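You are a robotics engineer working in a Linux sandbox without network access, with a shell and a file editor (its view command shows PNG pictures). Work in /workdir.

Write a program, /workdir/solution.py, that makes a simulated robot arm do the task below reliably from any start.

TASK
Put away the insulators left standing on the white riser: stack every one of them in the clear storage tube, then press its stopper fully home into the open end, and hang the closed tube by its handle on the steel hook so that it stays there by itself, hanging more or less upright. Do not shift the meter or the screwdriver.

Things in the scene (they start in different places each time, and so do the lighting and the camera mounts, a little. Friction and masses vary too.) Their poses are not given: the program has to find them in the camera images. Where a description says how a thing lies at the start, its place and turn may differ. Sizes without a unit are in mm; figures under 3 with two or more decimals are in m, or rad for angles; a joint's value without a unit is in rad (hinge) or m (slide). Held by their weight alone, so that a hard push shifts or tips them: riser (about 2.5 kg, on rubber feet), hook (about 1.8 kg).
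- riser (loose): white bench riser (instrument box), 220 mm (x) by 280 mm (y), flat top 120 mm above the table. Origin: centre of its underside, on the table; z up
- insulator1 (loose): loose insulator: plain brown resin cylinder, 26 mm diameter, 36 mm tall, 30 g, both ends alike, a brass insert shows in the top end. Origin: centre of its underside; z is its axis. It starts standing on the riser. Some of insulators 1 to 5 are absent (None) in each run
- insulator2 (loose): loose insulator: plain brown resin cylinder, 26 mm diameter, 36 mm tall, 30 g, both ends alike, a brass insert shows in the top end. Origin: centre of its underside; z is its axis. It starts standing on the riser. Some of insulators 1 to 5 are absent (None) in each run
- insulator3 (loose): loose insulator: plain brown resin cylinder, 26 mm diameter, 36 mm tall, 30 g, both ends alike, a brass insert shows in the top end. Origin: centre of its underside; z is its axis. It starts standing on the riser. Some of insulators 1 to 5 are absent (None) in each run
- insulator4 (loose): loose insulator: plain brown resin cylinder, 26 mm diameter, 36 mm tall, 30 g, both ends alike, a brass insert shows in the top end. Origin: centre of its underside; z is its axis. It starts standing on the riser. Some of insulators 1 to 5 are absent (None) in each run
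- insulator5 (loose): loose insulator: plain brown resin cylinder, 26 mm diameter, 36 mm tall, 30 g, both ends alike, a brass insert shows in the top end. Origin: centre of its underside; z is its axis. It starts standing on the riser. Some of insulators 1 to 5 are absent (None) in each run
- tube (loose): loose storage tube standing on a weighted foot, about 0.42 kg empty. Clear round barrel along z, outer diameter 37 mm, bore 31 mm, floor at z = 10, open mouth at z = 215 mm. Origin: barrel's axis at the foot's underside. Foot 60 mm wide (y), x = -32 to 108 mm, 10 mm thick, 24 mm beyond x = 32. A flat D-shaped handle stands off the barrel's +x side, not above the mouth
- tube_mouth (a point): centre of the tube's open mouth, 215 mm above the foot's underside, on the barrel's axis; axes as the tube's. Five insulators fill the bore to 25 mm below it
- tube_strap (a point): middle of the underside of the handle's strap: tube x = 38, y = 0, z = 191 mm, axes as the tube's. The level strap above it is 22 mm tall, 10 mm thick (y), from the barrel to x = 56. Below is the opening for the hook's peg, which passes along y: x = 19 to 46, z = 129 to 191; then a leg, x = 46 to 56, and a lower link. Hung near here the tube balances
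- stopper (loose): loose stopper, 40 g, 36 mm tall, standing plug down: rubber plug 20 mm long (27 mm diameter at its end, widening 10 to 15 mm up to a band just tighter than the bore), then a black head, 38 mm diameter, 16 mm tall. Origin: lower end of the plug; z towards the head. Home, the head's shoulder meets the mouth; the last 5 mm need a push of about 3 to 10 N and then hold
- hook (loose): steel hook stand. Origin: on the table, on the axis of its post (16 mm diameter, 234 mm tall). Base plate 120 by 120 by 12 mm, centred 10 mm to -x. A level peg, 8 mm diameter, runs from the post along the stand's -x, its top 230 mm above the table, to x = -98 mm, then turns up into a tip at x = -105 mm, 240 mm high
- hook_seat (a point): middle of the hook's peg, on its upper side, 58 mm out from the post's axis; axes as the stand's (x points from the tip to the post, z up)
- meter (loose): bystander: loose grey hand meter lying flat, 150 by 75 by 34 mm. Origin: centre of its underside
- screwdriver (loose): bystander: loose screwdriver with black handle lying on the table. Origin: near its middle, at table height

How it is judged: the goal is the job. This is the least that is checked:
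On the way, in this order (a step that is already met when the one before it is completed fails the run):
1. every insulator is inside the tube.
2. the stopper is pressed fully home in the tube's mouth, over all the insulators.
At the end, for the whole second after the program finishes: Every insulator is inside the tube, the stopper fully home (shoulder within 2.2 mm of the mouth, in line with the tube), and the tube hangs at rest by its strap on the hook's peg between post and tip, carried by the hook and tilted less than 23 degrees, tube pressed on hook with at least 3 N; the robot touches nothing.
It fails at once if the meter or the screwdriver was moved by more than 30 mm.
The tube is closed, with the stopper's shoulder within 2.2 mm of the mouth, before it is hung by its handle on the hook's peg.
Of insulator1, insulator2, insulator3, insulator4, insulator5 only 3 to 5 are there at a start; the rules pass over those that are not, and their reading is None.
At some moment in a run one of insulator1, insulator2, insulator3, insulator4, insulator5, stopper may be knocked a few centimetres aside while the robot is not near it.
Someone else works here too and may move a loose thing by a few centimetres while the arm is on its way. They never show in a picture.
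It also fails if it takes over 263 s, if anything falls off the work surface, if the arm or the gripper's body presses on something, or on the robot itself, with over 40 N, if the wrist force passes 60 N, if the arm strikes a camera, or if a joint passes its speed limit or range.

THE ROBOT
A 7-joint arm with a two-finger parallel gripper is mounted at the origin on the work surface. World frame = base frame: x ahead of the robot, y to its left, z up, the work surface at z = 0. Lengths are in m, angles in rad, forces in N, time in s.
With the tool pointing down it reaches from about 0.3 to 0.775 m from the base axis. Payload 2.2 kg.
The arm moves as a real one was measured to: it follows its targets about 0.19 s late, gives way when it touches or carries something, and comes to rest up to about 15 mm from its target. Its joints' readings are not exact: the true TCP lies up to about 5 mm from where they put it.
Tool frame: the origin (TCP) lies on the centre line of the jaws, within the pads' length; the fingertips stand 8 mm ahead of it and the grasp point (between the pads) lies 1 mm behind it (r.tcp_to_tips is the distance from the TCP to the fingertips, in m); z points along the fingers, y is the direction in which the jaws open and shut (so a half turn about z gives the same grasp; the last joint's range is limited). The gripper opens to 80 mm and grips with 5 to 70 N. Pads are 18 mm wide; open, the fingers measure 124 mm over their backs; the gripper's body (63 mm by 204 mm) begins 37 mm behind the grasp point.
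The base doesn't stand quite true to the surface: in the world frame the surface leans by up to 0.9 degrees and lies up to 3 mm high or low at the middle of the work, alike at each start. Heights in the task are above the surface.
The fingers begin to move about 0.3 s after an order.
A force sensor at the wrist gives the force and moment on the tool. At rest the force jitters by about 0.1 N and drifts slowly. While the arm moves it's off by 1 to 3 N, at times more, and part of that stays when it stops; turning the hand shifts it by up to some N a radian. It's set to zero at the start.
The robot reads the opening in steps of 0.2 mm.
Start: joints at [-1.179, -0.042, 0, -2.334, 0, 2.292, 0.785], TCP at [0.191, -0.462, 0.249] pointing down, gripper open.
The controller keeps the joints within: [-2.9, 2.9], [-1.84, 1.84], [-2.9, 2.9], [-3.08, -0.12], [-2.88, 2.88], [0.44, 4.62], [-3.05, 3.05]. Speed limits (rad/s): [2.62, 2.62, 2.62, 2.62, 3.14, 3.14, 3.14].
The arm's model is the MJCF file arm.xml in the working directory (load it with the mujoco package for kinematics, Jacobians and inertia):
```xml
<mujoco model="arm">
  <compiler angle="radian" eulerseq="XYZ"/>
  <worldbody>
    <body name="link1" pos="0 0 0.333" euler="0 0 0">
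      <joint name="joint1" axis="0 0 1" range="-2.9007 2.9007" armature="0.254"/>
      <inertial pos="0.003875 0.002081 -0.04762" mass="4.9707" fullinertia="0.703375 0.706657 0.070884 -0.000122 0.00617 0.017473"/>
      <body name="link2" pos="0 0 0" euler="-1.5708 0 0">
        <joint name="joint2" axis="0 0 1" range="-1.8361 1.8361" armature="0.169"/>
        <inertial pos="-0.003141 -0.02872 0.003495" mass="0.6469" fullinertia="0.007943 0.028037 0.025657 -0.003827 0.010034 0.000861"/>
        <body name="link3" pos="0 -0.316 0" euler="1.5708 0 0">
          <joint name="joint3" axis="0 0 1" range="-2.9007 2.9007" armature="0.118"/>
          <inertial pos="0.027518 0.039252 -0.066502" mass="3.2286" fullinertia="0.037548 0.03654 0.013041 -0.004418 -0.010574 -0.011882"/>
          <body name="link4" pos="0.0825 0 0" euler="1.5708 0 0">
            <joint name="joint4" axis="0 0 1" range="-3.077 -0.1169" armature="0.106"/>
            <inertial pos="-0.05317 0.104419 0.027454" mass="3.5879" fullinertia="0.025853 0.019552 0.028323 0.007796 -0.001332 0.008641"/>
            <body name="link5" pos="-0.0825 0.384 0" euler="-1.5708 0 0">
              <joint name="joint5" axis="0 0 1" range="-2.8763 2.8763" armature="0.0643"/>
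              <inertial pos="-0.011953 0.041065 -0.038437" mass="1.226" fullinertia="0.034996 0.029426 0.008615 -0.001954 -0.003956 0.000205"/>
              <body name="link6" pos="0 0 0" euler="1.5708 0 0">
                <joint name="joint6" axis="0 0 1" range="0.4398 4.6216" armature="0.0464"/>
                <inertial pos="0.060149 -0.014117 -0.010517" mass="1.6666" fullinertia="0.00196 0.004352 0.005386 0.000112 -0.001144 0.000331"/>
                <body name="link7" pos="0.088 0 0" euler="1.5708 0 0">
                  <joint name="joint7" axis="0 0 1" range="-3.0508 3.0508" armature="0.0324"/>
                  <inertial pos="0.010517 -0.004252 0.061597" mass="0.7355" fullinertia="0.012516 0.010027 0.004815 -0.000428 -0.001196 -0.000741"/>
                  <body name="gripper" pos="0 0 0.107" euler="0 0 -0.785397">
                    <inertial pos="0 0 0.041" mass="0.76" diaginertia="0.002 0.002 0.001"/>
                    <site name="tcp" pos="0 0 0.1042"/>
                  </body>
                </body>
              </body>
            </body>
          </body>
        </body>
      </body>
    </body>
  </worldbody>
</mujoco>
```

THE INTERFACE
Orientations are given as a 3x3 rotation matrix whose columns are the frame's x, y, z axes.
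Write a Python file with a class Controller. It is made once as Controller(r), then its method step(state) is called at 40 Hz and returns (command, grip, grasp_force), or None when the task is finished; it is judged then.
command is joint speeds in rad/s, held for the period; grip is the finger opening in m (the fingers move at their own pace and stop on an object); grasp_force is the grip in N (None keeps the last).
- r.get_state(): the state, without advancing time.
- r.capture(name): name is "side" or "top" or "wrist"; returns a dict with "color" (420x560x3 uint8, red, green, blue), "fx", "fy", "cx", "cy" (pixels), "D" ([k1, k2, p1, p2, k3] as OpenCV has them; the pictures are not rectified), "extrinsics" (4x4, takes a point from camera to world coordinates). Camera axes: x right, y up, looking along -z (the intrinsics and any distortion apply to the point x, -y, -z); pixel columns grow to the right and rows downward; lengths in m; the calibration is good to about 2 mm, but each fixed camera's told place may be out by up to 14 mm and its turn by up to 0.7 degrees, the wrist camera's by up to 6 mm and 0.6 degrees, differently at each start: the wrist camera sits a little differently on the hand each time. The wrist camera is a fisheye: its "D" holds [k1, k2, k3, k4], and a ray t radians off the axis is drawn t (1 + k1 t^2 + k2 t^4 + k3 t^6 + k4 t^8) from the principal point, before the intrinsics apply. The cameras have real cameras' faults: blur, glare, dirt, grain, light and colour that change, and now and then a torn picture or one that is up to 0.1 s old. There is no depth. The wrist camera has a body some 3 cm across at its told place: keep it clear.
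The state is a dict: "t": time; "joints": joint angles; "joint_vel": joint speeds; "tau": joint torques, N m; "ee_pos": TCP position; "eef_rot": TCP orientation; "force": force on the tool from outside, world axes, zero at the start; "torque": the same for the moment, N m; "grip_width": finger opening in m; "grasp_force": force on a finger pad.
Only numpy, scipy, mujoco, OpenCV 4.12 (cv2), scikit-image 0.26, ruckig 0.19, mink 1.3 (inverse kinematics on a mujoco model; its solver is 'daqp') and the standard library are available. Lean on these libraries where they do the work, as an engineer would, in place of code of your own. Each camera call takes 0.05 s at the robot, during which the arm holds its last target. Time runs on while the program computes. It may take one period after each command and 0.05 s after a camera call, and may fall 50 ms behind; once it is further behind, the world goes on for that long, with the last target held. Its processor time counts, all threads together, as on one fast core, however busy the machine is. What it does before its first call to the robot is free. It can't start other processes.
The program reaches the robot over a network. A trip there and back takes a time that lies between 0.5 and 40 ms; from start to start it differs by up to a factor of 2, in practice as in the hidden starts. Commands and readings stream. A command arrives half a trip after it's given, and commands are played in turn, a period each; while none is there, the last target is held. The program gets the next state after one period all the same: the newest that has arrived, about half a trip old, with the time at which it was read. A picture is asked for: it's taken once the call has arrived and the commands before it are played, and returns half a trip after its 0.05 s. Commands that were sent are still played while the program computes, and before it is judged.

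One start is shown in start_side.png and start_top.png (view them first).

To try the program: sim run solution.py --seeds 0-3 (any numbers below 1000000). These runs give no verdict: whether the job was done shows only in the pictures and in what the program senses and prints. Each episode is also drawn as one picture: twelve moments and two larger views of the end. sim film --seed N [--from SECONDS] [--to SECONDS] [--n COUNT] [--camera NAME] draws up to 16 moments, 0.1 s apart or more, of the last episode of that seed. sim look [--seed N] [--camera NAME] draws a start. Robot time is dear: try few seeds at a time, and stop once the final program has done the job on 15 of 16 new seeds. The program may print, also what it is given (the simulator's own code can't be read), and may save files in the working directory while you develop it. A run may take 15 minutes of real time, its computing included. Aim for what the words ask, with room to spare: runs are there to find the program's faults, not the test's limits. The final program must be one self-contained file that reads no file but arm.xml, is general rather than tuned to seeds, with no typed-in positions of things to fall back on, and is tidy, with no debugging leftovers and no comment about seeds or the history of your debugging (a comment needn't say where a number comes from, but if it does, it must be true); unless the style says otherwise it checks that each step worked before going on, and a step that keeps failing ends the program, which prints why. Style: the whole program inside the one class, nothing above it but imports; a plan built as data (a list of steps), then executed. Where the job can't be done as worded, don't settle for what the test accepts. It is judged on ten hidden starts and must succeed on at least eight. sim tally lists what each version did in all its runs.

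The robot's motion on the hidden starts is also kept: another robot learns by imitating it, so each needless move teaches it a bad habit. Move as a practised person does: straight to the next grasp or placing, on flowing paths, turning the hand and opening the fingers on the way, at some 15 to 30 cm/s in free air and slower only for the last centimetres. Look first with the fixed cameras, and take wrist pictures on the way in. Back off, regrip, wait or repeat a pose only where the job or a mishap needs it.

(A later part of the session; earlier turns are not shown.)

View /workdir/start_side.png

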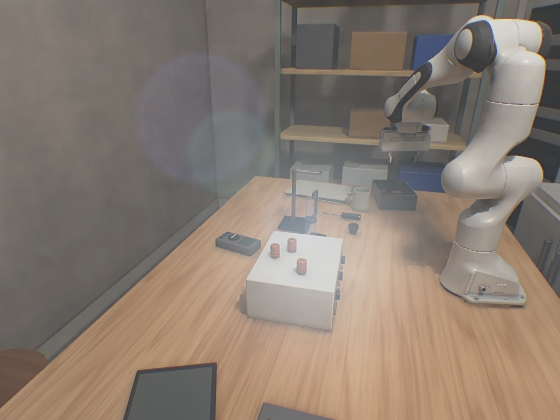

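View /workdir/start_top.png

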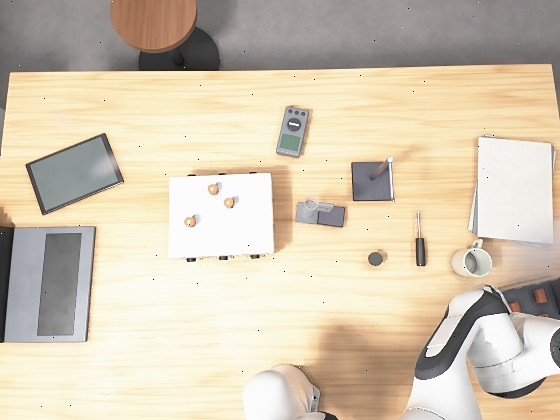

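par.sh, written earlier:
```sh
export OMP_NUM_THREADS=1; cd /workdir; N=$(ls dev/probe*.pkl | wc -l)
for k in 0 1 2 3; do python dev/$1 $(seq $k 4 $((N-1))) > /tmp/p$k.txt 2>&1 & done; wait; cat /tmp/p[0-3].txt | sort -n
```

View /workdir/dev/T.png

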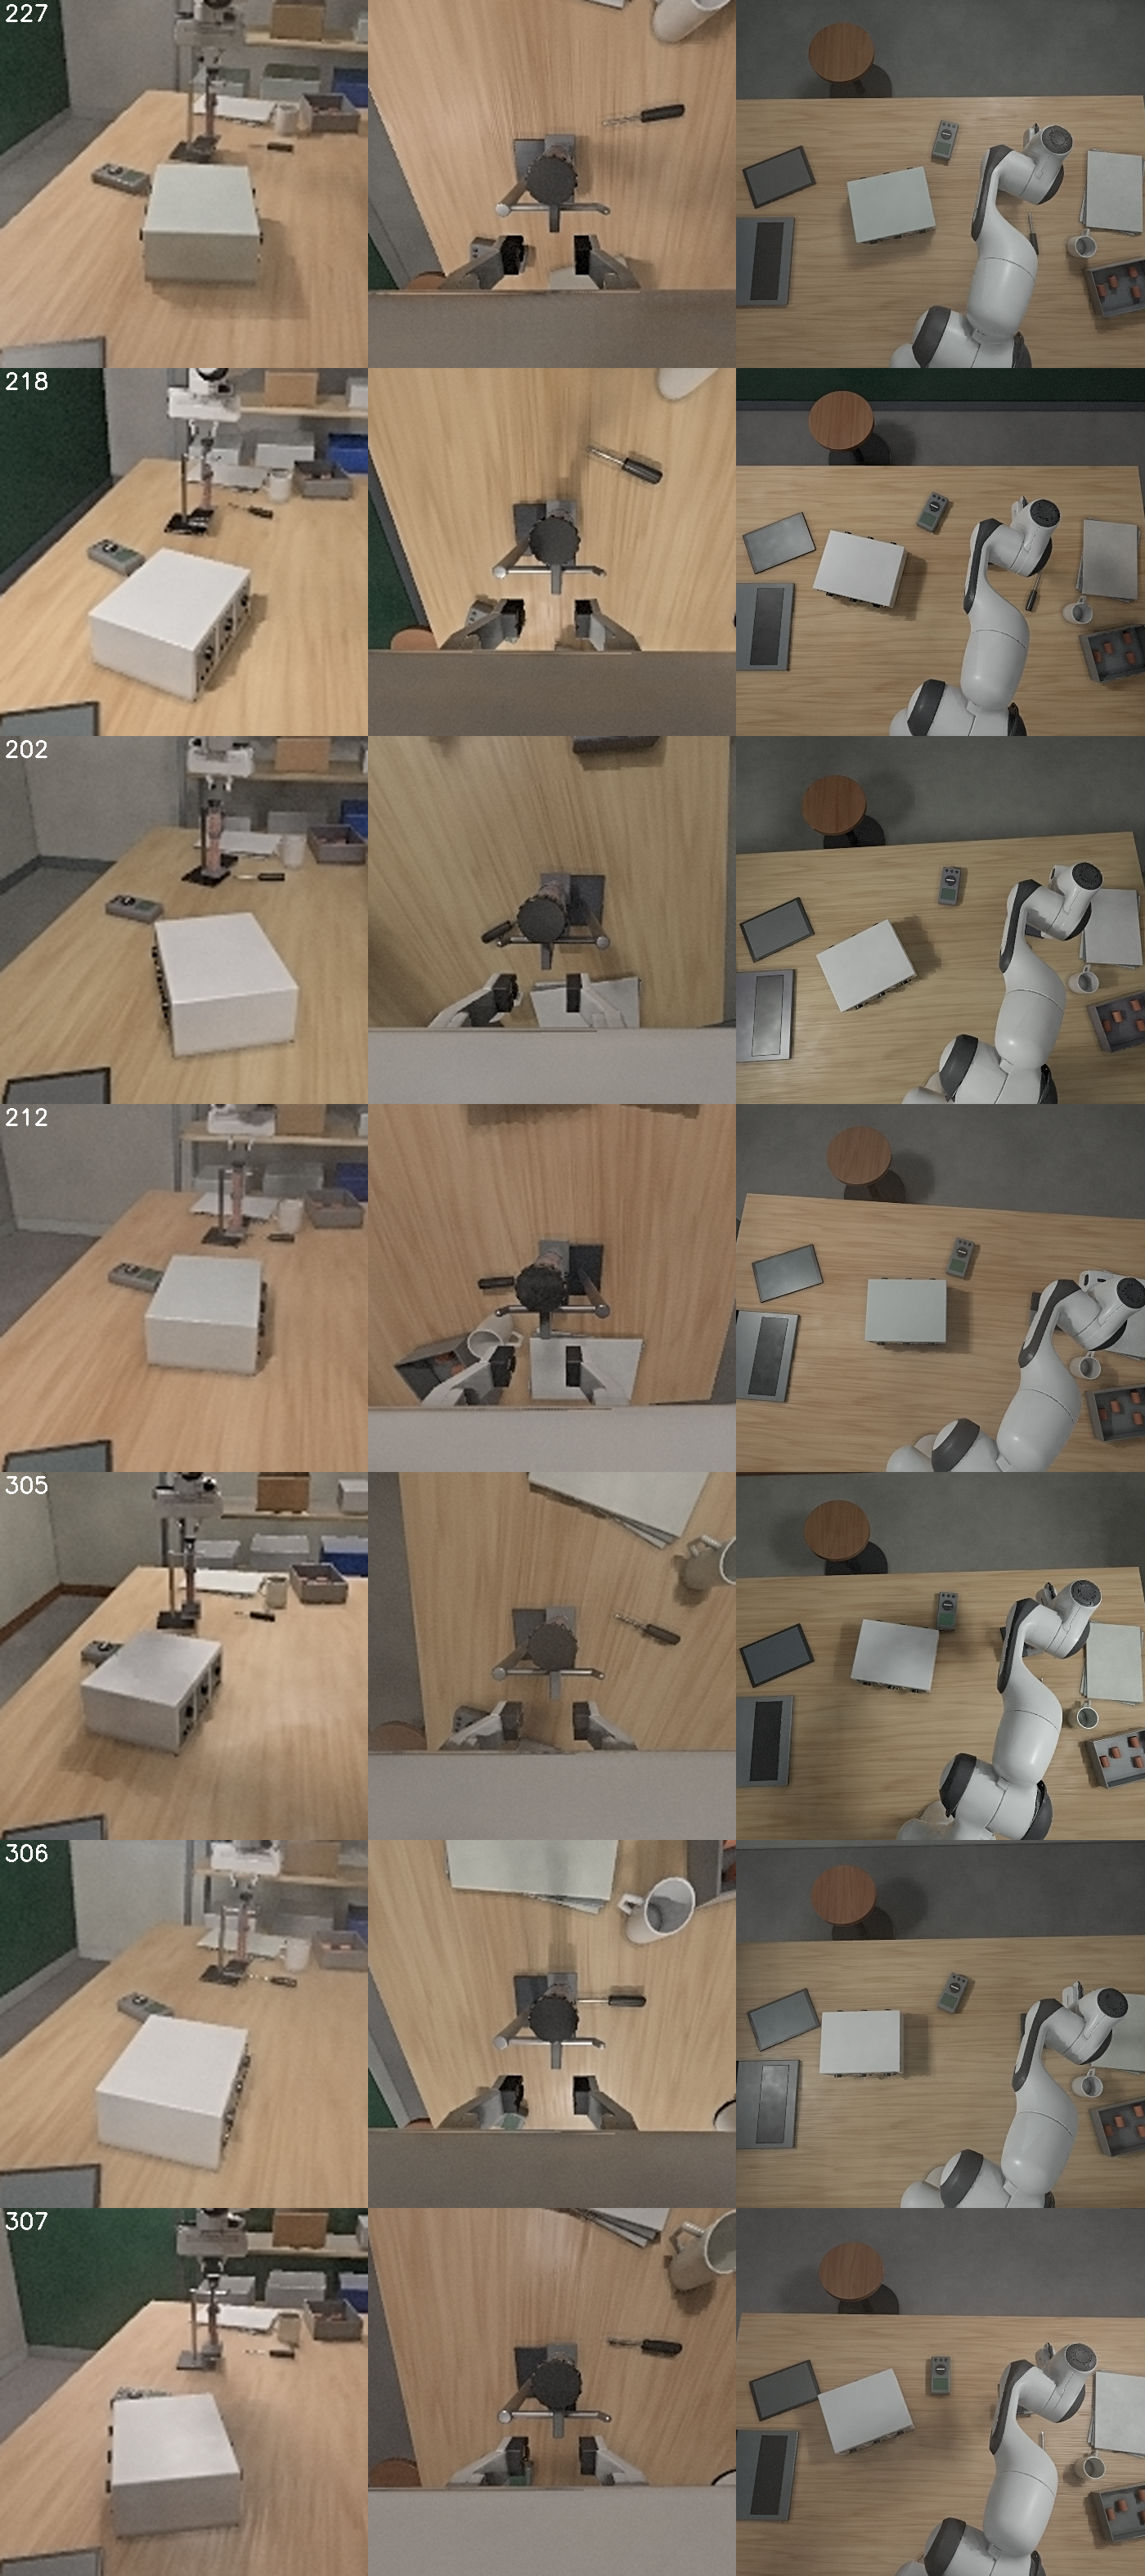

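```bash
cd /workdir && export OMP_NUM_THREADS=1; python - <<'E'
import sys; sys.path.insert(0,'dev'); import edit; from edit import *
rep('''        options = sorted((cost + 6 * abs(tilt), yaw, tilt) for yaw, cost in efforts.items() for tilt in tilts)
''','''        options = sorted((cost + max(9 * tilt, -6 * tilt), yaw, tilt)     # tilted forwards, the piece hides the tube
                         for yaw, cost in efforts.items() for tilt in tilts)
''')
rep('''                if room > 0 and cost < least and not (tilt and self.singular(pose)):
                    least, best = cost, (yaw, tilt)
''','''                if tilt and cost < least:
                    cost += 0.7 * self.forearm_roll(pose)
                if room > 0 and cost < least:
                    least, best = cost, (yaw, tilt)
''')
meth('singular','''
    def forearm_roll(self, pose):
        """The roll that a pose needs; infinite if the wrist would be nearly straight or at its limit."""
        q = self.joints_for(pose)
        return abs(q[4]) if q[5] < np.pi - 0.2 and abs(q[6]) < 2.8 else np.inf
''')
meth('square_yaw','''
    def square_yaw(self, yaw, name, facing=True, tilt=0.0):
        """The handiest of yaw and its half turns. Facing favours yaw itself, a tilt one that bends the wrist."""
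        yaws = self.yaws_in_range(yaw + np.pi * np.arange(-3, 4), name)
        x, y, _ = self.pose(name)[1]
        straightening = np.maximum(0, tilt * np.cos(yaws - np.arctan2(y, x)))
        return yaws[np.argmin(np.abs(yaws - self.goal()[5]) + 0.6 * facing * (np.cos(yaws - yaw) < 0)
                              + 6 * straightening)]
''')
rep('''        yaw = self.square_yaw(self.yaw_of("tube"), "tube")
''','''        yaw = self.square_yaw(self.yaw_of("tube"), "tube", tilt=self.held_tilt)
''')
rep('''                least, chosen = lack, arc.strokes
''','''                least, chosen = lack, arc
''')
rep('''        for stroke in chosen:
            stroke.start += self.now
        self.strokes += chosen
        return self.end_time()
''','''        tilted = max(np.linalg.norm(start[3:5]), np.linalg.norm(target[3:5])) > 0.1
        slower = max(1.0, self.fastest_joint(start, chosen) / 1.7) if tilted else 1.0
        self.strokes += [SimpleNamespace(delta=s.delta, start=self.now + slower * s.start, ramp=slower * s.ramp,
                                         span=slower * s.span) for s in chosen.strokes]
        return self.end_time()

    def fastest_joint(self, start, arc):
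        """The highest joint speed along an arc."""
        joints = [self.joints_for(start)]
        for pose in start + self.travel(arc.strokes, np.arange(0.1, arc.end, 0.1)):
            joints.append(self.solve(pose, joints[-1], 2))
        return np.abs(np.diff(joints, axis=0)).max() / 0.1
''')
rep('''        if not match or match.share < (0.35 if wanted else 0.6) or (match.length < 30 and not wanted):
''','''        least_share = 0.6 if not wanted else 0.25 if name == "tube" else 0.35
        if not match or match.share < least_share or (match.length < 30 and not wanted):
''')
save()
E
cat > dev/t26.py <<'E'
from rp import *
rng=np.random.default_rng(int(sys.argv[1]))
def run(c,tgt):
    c.strokes=[]; e=drain(c.swing_to(tgt)); ts=np.arange(c.now,e+.03,.025); path=c.origin+c.travel(c.strokes,ts)
    q=[c.joints_for(path[0])]
    for p in path: q.append(c.solve(p,q[-1],2))
    q=np.array(q); c.origin=c.goal(); c.strokes=[]
    return f'T {e-c.now:.1f} v {np.abs(np.diff(q,axis=0)).max()/.025:.1f} q6 {q[:,5].max():.2f} q7 {np.abs(q[:,6]).max():.2f} dq {np.abs(q[-1]-c.joints_for(tgt)).max():.2f}',path
def test(c,tag):
    c.strokes=[]; tp=c.pose('tube')[1]; c.held=None; c.origin=np.r_[tp+[0,0,.227],0,0,c.drop_yaw(rng.uniform(-1,1))]
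    g=c.GRASPS['stopper']; c.grip=g.opening
    try: yaw,tilt=drain(c.pick_attitude('stopper',g))
    except RuntimeError: print(tag,'NO ROOM'); return
    if not tilt: return
    po=c.hand_over('stopper',[0,0,g.height],yaw,tilt=tilt); a,p=run(c,po+.026*c.retreat(po)); r1=c.clearance(p[15:],c.hand_boxes(g.opening),c.obstacles('stopper'))
    c.origin=po; Rr=c.attitude(po); c.x[c.HELD]=(c.pose('stopper')[1]-po[:3])@Rr; c.held='stopper'; c.held_tilt=tilt; c.held_turn=c.rotation([0,-tilt,0])@np.diag([1.,-1,-1]); st=c.things.pop('stopper'); c.grip=.038
    y=c.square_yaw(c.yaw_of('tube'),'tube',tilt=tilt); b,p=run(c,c.piece_over_mouth(c.GATE,y)); r2=c.clearance(p[:-12],c.hand_boxes(.038),c.obstacles())
    c.things['stopper']=st; print(tag,f'tilt {tilt:.2f} yaw {yaw:.1f}->{y:.1f} | {a} r {r1*1e3:.0f}| {b} r {r2*1e3:.0f}')
for i in map(int,sys.argv[1:]):
    st,d=pickle.load(open(f'dev/probe{i}.pkl','rb')); c=Controller(R(st,d)); drain(c.survey())
    for n in c.insulators(): del c.things[n]
    test(c,f'{i}'); ix=c.things['stopper'].index[:2]; b=c.x[ix].copy()
    for j in range(2):
        a=rng.uniform(0,6.28); c.x[ix]=b+.08*np.array([np.cos(a),np.sin(a)])
        if np.linalg.norm(c.obstacles('stopper')[:,:2]-c.x[ix],axis=1).min()<.02: continue
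        test(c,f'{i} k')
E
bash dev/par.sh t26.py
```

```text
2 k tilt 0.32 yaw 1.2->2.2 | T 2.2 v 1.7 q6 2.47 q7 1.36 dq 0.00 r 36| T 2.0 v 0.8 q6 2.51 q7 1.88 dq 0.00 r 18
2 tilt 0.16 yaw -1.0->-0.9 | T 2.1 v 1.2 q6 2.92 q7 1.35 dq 0.00 r 34| T 2.1 v 0.6 q6 2.96 q7 1.52 dq 0.00 r 32
6 k tilt 0.16 yaw -1.7->0.7 | T 2.4 v 1.4 q6 2.74 q7 2.44 dq 0.00 r 9| T 3.0 v 1.5 q6 2.78 q7 2.48 dq 0.00 r 9
7 k tilt -0.16 yaw -2.0->-1.7 | T 3.4 v 0.5 q6 2.49 q7 1.82 dq 0.00 r 24| T 3.3 v 0.5 q6 2.53 q7 2.33 dq 0.00 r 25
16 k tilt 0.16 yaw -2.0->0.1 | T 1.8 v 1.3 q6 2.65 q7 2.67 dq 0.00 r 20| T 2.7 v 1.4 q6 2.70 q7 2.69 dq 0.00 r 18
18 k tilt 0.32 yaw 1.0->3.0 | T 1.6 v 1.4 q6 2.68 q7 1.39 dq 0.00 r 19| T 2.4 v 0.9 q6 2.72 q7 2.40 dq 0.00 r 13
18 tilt 0.32 yaw -1.1->-0.1 | T 1.6 v 1.3 q6 2.93 q7 2.32 dq 0.00 r 17| T 2.4 v 1.5 q6 2.94 q7 2.39 dq 0.00 r 17
19 k tilt -0.16 yaw -2.1->-0.6 | T 3.1 v 1.3 q6 2.74 q7 2.29 dq 0.00 r 18| T 2.4 v 1.2 q6 2.79 q7 2.28 dq 0.00 r 9
20 k tilt -0.32 yaw -2.3->-1.6 | T 3.2 v 1.0 q6 2.67 q7 2.08 dq 0.00 r 30| T 2.4 v 0.5 q6 2.71 q7 2.12 dq 0.00 r 25
22 k tilt -0.16 yaw -2.2->-0.5 | T 3.4 v 1.2 q6 2.90 q7 2.24 dq 0.00 r 16| T 2.7 v 1.2 q6 2.94 q7 2.24 dq 0.00 r 0
23 tilt -0.16 yaw 1.5->0.1 | T 1.7 v 0.7 q6 2.87 q7 0.65 dq 0.00 r 21| T 2.4 v 1.1 q6 2.92 q7 0.63 dq 0.00 r 21
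24 k tilt -0.16 yaw 1.9->1.9 | T 2.2 v 1.5 q6 2.90 q7 1.24 dq 0.00 r 22| T 1.8 v 0.8 q6 2.94 q7 1.22 dq 0.00 r 14
24 tilt 0.16 yaw 1.1->1.9 | T 2.6 v 1.4 q6 2.76 q7 1.21 dq 0.00 r 13| T 2.8 v 0.6 q6 2.81 q7 1.28 dq 0.00 r 13
25 k tilt -0.16 yaw 2.2->3.0 | T 2.0 v 1.7 q6 2.92 q7 1.92 dq 0.00 r 25| T 2.1 v 0.6 q6 2.96 q7 2.35 dq 0.00 r 11
26 k tilt -0.32 yaw -1.6->0.2 | T 2.5 v 0.9 q6 2.34 q7 1.63 dq 0.00 r 46| T 2.6 v 0.9 q6 2.20 q7 1.62 dq 0.00 r 23
27 k tilt -0.32 yaw -1.5->-0.3 | T 2.2 v 0.9 q6 2.44 q7 1.54 dq 0.00 r 2| T 2.7 v 0.7 q6 2.49 q7 1.54 dq 0.00 r 4
28 tilt 0.32 yaw 1.1->3.1 | T 1.6 v 1.1 q6 2.55 q7 1.25 dq 0.00 r 19| T 2.7 v 1.0 q6 2.59 q7 2.47 dq 0.00 r 10
33 tilt -0.16 yaw -2.2->0.5 | T 2.7 v 0.6 q6 2.81 q7 2.24 dq 0.00 r 26| T 3.5 v 1.0 q6 2.86 q7 2.22 dq 0.00 r 26
34 tilt -0.32 yaw 1.9->2.2 | T 1.8 v 1.5 q6 2.91 q7 0.87 dq 0.00 r 27| T 1.9 v 0.8 q6 2.93 q7 1.18 dq 0.00 r 27
37 tilt 0.16 yaw 1.4->1.4 | T 1.7 v 1.6 q6 2.56 q7 1.37 dq 0.00 r 23| T 2.0 v 0.8 q6 2.60 q7 1.39 dq 0.00 r 31
42 tilt -0.16 yaw -2.6->-0.3 | T 2.8 v 0.6 q6 2.76 q7 2.43 dq 0.00 r 26| T 3.2 v 0.9 q6 2.81 q7 2.45 dq 0.00 r 26
43 k tilt -0.48 yaw 0.4->-0.1 | T 1.9 v 1.4 q6 2.37 q7 0.46 dq 0.00 r 17| T 2.1 v 0.7 q6 2.11 q7 0.71 dq 0.00 r 12
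43 k tilt 0.48 yaw 1.1->3.0 | T 2.3 v 1.4 q6 2.54 q7 1.65 dq 0.00 r 22| T 3.4 v 0.8 q6 2.58 q7 2.43 dq 0.00 r 22
43 tilt -0.48 yaw -2.3->-0.1 | T 3.7 v 1.0 q6 2.54 q7 1.83 dq 0.00 r 22| T 3.5 v 0.8 q6 2.57 q7 1.87 dq 0.00 r 16
45 k NO ROOM
45 k tilt 0.32 yaw 0.7->2.5 | T 1.9 v 1.7 q6 2.81 q7 1.23 dq 0.00 r 2| T 2.2 v 1.3 q6 2.83 q7 1.96 dq 0.00 r 16
45 tilt -0.16 yaw -2.1->-0.7 | T 3.1 v 1.2 q6 2.89 q7 2.29 dq 0.00 r 21| T 2.3 v 1.1 q6 2.93 q7 2.27 dq 0.00 r 25
```

```bash
cd /workdir && export OMP_NUM_THREADS=1; python - <<'E'
s=open('dev/t26.py').read()
s=s.replace("    c.things['stopper']=st;","""    if min(r1,r2)<.005:
        for nm,pp,B in (('in',p1,B1),('out',p,c.hand_boxes(.038))):
          for n in c.things:
            pts=c.shapes[n].cloud@c.pose(n)[0].T+c.pose(n)[1]; D=c.distances(pp,B,pts); k=D.argmin()
            if D[k]<.008: print(tag,nm,n,k,len(pp),(D[::6]*1e3).round(),'wrist',c.distances(pp[k:k+1],np.array([[0,0,1,0,0,0.]]),pts),[round(c.distances(pp[k:k+1],b[None],pts)[0]*1e3) for b in B],pp[k],po)
    c.things['stopper']=st;""").replace("r1=c.clearance","p1=p; B1=c.hand_boxes(g.opening); r1=c.clearance")
open('dev/t27.py','w').write(s)
E
bash dev/par.sh t27.py | grep -E " (in|out) |^ " 
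```

```text
22 k in tube 0 137 [ 6. 13. 33. 42. 42. 42. 43. 43. 44. 44. 45. 48. 51. 55. 59. 58. 55. 38. 31. 27. 22. 17. 16.] wrist [0.77] [52, 118, 84, 15, 31, 6, 25] [ 0.48 -0.14  0.23  0.    0.    0.85] [ 0.38 -0.14  0.03  0.13 -0.1  -2.15]
22 k out tube 0 108 [  0.   2.  10.  19.  23.  30.  33.  43.  42.  42.  56.  79. 104. 109.  89.  59.  31.  18.] wrist [0.04] [12, 16, 37, 9, 23, 10, 23, 0, 7, 6] [ 0.38 -0.14  0.03  0.13 -0.1  -2.15] [ 0.38 -0.14  0.03  0.13 -0.1  -2.15]
27 k in hook 58 88 [163. 164. 157. 134. 113. 102.  95.  62.  33.  17.  11.  17.  12.  12.  12.] wrist [0.08] [61, 43, 2, 84, 84, 84, 84] [ 0.5  -0.18  0.15  0.28  0.02 -1.26] [ 0.51 -0.16  0.03  0.32  0.02 -1.48]
27 k out tube 53 111 [ 21.  24.  41.  69.  89.  83.  52.  33.   7.   6.  31.  60.  88. 104.  93.  66.  38.  20.  15.] wrist [0.74] [70, 136, 99, 41, 58, 25, 43, 21, 4, 16] [ 0.49 -0.07  0.24  0.16  0.22 -0.62] [ 0.51 -0.16  0.03  0.32  0.02 -1.48]
45 k in tube 27 76 [ 6. 12. 21. 20. 11. 11. 24. 28. 29. 38. 32. 27. 27.] wrist [0.78] [48, 114, 76, 21, 33, 2, 20] [ 0.5  -0.09  0.22  0.04 -0.04  0.72] [ 0.46 -0.16  0.03  0.22 -0.25  0.72]
```

```bash
cd /workdir && export OMP_NUM_THREADS=1; python - <<'E'
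import sys; sys.path.insert(0,'dev'); import edit; from edit import *
rep('''        room_at_ends = self.distances(np.array([start, target]), boxes, points, 0.55)
''','''        shafts = np.vstack([self.shaft(start), self.shaft(target)])
        room_there = self.distances(shafts, boxes, points, 0.55)
        room_there = np.maximum(room_there.reshape(2, -1), [0.0] + [0.008] * 6).ravel()
''')
rep('''Near its ends it may be closer."""''','''Above its ends there may be less room."""''')
rep('''path[:, None, :3] - [start[:3], target[:3]], axis=2)''','''path[:, None, :3] - shafts[:, :3], axis=2)''')
rep('''(0.7 * room_at_ends + 0.2''','''(0.7 * room_there + 0.2''')
rep('''        arcs = sorted(self.arcs(start, target, lane), key=lambda arc: arc.cost)
        least, unavoidable = np.inf, np.clip(shortfall(arcs[-1], points), 0, 8)
        for arc in arcs:
''','''        least = np.inf
        for arc in sorted(self.arcs(start, target, lane), key=lambda arc: arc.cost):
''')
rep('''least <= unavoidable''','''least <= 0''')
rep('''            ways_in = np.vstack([pose + np.outer(np.arange(0, 0.2, 0.03), self.retreat(pose)) for pose in poses])
            rooms = self.distances(ways_in, boxes, points).reshape(len(batch), -1).min(1)
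''','''            shafts = np.vstack([self.shaft(pose) for pose in poses])
            rooms = self.distances(shafts, boxes, points).reshape(len(batch), -1).min(1)
''')
rep('''    def piece_over_mouth(''','''    def shaft(self, pose):
        """Seven poses on the way out from this one, itself first."""
        return pose + np.outer(0.03 * np.arange(7), self.retreat(pose))

    def piece_over_mouth(''')
save()
E
bash dev/par.sh t27.py; bash dev/par.sh t21.py
```

```text
2 k tilt 0.32 yaw 1.2->2.2 | T 2.2 v 1.7 q6 2.47 q7 1.36 dq 0.00 r 36| T 2.0 v 0.8 q6 2.51 q7 1.88 dq 0.00 r 18
2 tilt 0.16 yaw -1.0->-0.9 | T 2.0 v 1.2 q6 2.92 q7 1.35 dq 0.00 r 21| T 2.1 v 0.6 q6 2.96 q7 1.52 dq 0.00 r 32
6 k tilt 0.16 yaw -1.7->0.7 | T 2.0 v 1.4 q6 2.74 q7 2.44 dq 0.00 r 9| T 3.3 v 1.5 q6 2.78 q7 2.48 dq 0.00 r 9
7 k tilt -0.16 yaw -2.0->-1.7 | T 3.3 v 0.5 q6 2.49 q7 1.81 dq 0.00 r 25| T 3.3 v 0.5 q6 2.53 q7 2.33 dq 0.00 r 25
16 k tilt 0.16 yaw -2.0->0.1 | T 1.8 v 1.3 q6 2.65 q7 2.67 dq 0.00 r 20| T 2.7 v 1.4 q6 2.70 q7 2.69 dq 0.00 r 16
18 k tilt 0.32 yaw 1.0->3.0 | T 1.6 v 1.4 q6 2.68 q7 1.39 dq 0.00 r 19| T 2.4 v 0.9 q6 2.72 q7 2.40 dq 0.00 r 13
18 tilt 0.32 yaw -1.1->-0.1 | T 1.6 v 1.3 q6 2.93 q7 2.32 dq 0.00 r 17| T 2.3 v 1.7 q6 2.94 q7 2.39 dq 0.00 r 11
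19 k tilt -0.16 yaw -2.1->-0.6 | T 3.1 v 1.3 q6 2.74 q7 2.29 dq 0.00 r 18| T 2.3 v 1.2 q6 2.79 q7 2.27 dq 0.00 r 9
20 k tilt -0.32 yaw -2.3->-1.6 | T 3.2 v 1.0 q6 2.67 q7 2.08 dq 0.00 r 30| T 2.4 v 0.5 q6 2.71 q7 2.12 dq 0.00 r 25
22 k in tube 0 134 [ 6. 14. 21. 22. 22. 22. 23. 23. 24. 25. 26. 29. 34. 40. 48. 53. 42. 32. 29. 23. 19. 16. 16.] wrist [0.77] [52, 118, 84, 15, 31, 6, 25] [ 0.48 -0.14  0.23  0.    0.    0.85] [ 0.38 -0.14  0.03  0.13 -0.1  -2.15]
22 k out tube 0 103 [ 0.  2. 10. 19. 23. 30. 31. 38. 36. 38. 54. 73. 82. 82. 68. 40. 20. 17.] wrist [0.04] [12, 16, 37, 9, 23, 10, 23, 0, 7, 6] [ 0.38 -0.14  0.03  0.13 -0.1  -2.15] [ 0.38 -0.14  0.03  0.13 -0.1  -2.15]
22 k tilt -0.16 yaw -2.2->-0.5 | T 3.3 v 1.2 q6 2.90 q7 2.23 dq 0.00 r 16| T 2.5 v 1.1 q6 2.94 q7 2.22 dq 0.00 r 0
23 tilt -0.16 yaw 1.5->0.1 | T 1.7 v 0.7 q6 2.87 q7 0.65 dq 0.00 r 21| T 2.4 v 1.1 q6 2.92 q7 0.63 dq 0.00 r 21
24 k tilt -0.16 yaw 1.9->1.9 | T 2.2 v 1.5 q6 2.90 q7 1.24 dq 0.00 r 22| T 1.9 v 0.8 q6 2.94 q7 1.23 dq 0.00 r 14
24 tilt 0.16 yaw 1.1->1.9 | T 2.7 v 1.3 q6 2.76 q7 1.21 dq 0.00 r 13| T 2.9 v 0.6 q6 2.81 q7 1.28 dq 0.00 r 13
25 k tilt -0.16 yaw 2.2->3.0 | T 2.0 v 1.7 q6 2.92 q7 1.92 dq 0.00 r 25| T 2.1 v 0.6 q6 2.96 q7 2.35 dq 0.00 r 11
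26 k tilt -0.32 yaw -1.6->0.2 | T 2.5 v 0.9 q6 2.34 q7 1.63 dq 0.00 r 46| T 2.6 v 0.9 q6 2.20 q7 1.62 dq 0.00 r 23
27 k tilt -0.32 yaw -1.5->-0.3 | T 2.5 v 1.0 q6 2.44 q7 1.58 dq 0.00 r 8| T 2.6 v 0.7 q6 2.49 q7 1.60 dq 0.00 r 12
28 tilt 0.32 yaw 1.1->3.1 | T 1.6 v 1.1 q6 2.55 q7 1.25 dq 0.00 r 19| T 2.5 v 1.0 q6 2.59 q7 2.47 dq 0.00 r 10
33 tilt -0.16 yaw -2.2->0.5 | T 2.4 v 0.7 q6 2.81 q7 2.22 dq 0.00 r 26| T 3.5 v 1.0 q6 2.86 q7 2.22 dq 0.00 r 26
34 tilt -0.32 yaw 1.9->2.2 | T 1.8 v 1.5 q6 2.91 q7 0.87 dq 0.00 r 27| T 1.9 v 0.8 q6 2.93 q7 1.18 dq 0.00 r 27
37 tilt 0.16 yaw 1.4->1.4 | T 1.7 v 1.6 q6 2.56 q7 1.37 dq 0.00 r 23| T 2.0 v 0.8 q6 2.60 q7 1.39 dq 0.00 r 31
42 tilt -0.16 yaw -2.6->-0.3 | T 2.9 v 0.6 q6 2.76 q7 2.44 dq 0.00 r 26| T 3.2 v 0.9 q6 2.81 q7 2.45 dq 0.00 r 26
43 k tilt -0.48 yaw 0.4->-0.1 | T 1.9 v 1.4 q6 2.37 q7 0.46 dq 0.00 r 17| T 1.9 v 0.7 q6 2.11 q7 0.71 dq 0.00 r 12
43 k tilt 0.48 yaw 1.1->3.0 | T 1.9 v 1.4 q6 2.54 q7 1.65 dq 0.00 r 17| T 3.4 v 0.8 q6 2.58 q7 2.43 dq 0.00 r 22
43 tilt -0.48 yaw -2.3->-0.1 | T 3.7 v 1.0 q6 2.54 q7 1.83 dq 0.00 r 22| T 3.5 v 0.8 q6 2.57 q7 1.87 dq 0.00 r 16
45 k NO ROOM
45 k tilt 0.32 yaw 0.7->2.5 | T 1.6 v 1.7 q6 2.81 q7 1.23 dq 0.00 r 17| T 2.2 v 1.3 q6 2.83 q7 1.96 dq 0.00 r 16
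45 tilt -0.16 yaw -2.1->-0.7 | T 3.1 v 1.2 q6 2.89 q7 2.29 dq 0.00 r 21| T 2.3 v 1.1 q6 2.93 q7 2.27 dq 0.00 r 25
0 turn -0.90 tilt  0.00 room  14 path  14 q5,6 [0.01 2.71] cpu 0.03 0.11
2 turn -1.20 tilt -0.16 room  19 path  21 q5,6 [0.09 2.5 ] cpu 0.05 0.09
7 turn  0.15 tilt  0.00 room  16 path  12 q5,6 [0.02 2.74] cpu 0.02 0.08
10 turn -0.15 tilt  0.00 room  15 path  17 q5,6 [0.04 2.94] cpu 0.01 0.02
12 turn -0.45 tilt  0.00 room  60 path  17 q5,6 [0.06 2.94] cpu 0.01 0.01
18 turn -0.90 tilt  0.48 room  27 path  19 q5,6 [1.61 2.89] cpu 0.28 0.04
19 turn  1.05 tilt  0.00 room  10 path  10 q5,6 [0.02 2.69] cpu 0.07 0.05
22 turn -0.30 tilt  0.00 room  12 path  14 q5,6 [0.01 2.9 ] cpu 0.03 0.01
23 turn  1.50 tilt -0.16 room  20 path  23 q5,6 [-0.72  2.91] cpu 0.16 0.07
24 knocked turn  0.00 tilt  0.16 room   8 path   9 q5,6 [0.41 2.92] cpu 0.13 0.81
24 turn -2.25 tilt -0.16 room  24 path  19 q5,6 [0.58 2.84] cpu 0.21 0.22
27 turn  0.00 tilt  0.00 room  13 path  24 q5,6 [0.02 2.86] cpu 0.01 0.02
28 turn  0.00 tilt  0.32 room  10 path  19 q5,6 [0.65 2.59] cpu 0.38 0.04
33 turn -1.65 tilt -0.16 room  30 path  24 q5,6 [0.64 2.88] cpu 0.05 0.10
34 knocked turn -1.50 tilt -0.48 room   6 path  24 q5,6 [0.33 2.05] cpu 0.14 0.11
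34 turn  1.65 tilt -0.32 room  24 path  20 q5,6 [-1.15  2.9 ] cpu 0.23 0.02
37 turn  1.50 tilt  0.16 room  37 path  19 q5,6 [0.29 2.59] cpu 0.03 0.02
42 turn  0.00 tilt  0.32 room  28 path  24 q5,6 [1.14 2.95] cpu 0.08 0.06
43 knocked turn -0.60 tilt -0.48 room   7 path   7 q5,6 [-0.34  2.09] cpu 0.21 0.03
43 turn -3.30 tilt -0.48 room  16 path  21 q5,6 [1.01 2.57] cpu 0.31 0.12
45 turn -2.55 tilt -0.16 room  24 path  21 q5,6 [0.79 2.92] cpu 0.12 0.07
```

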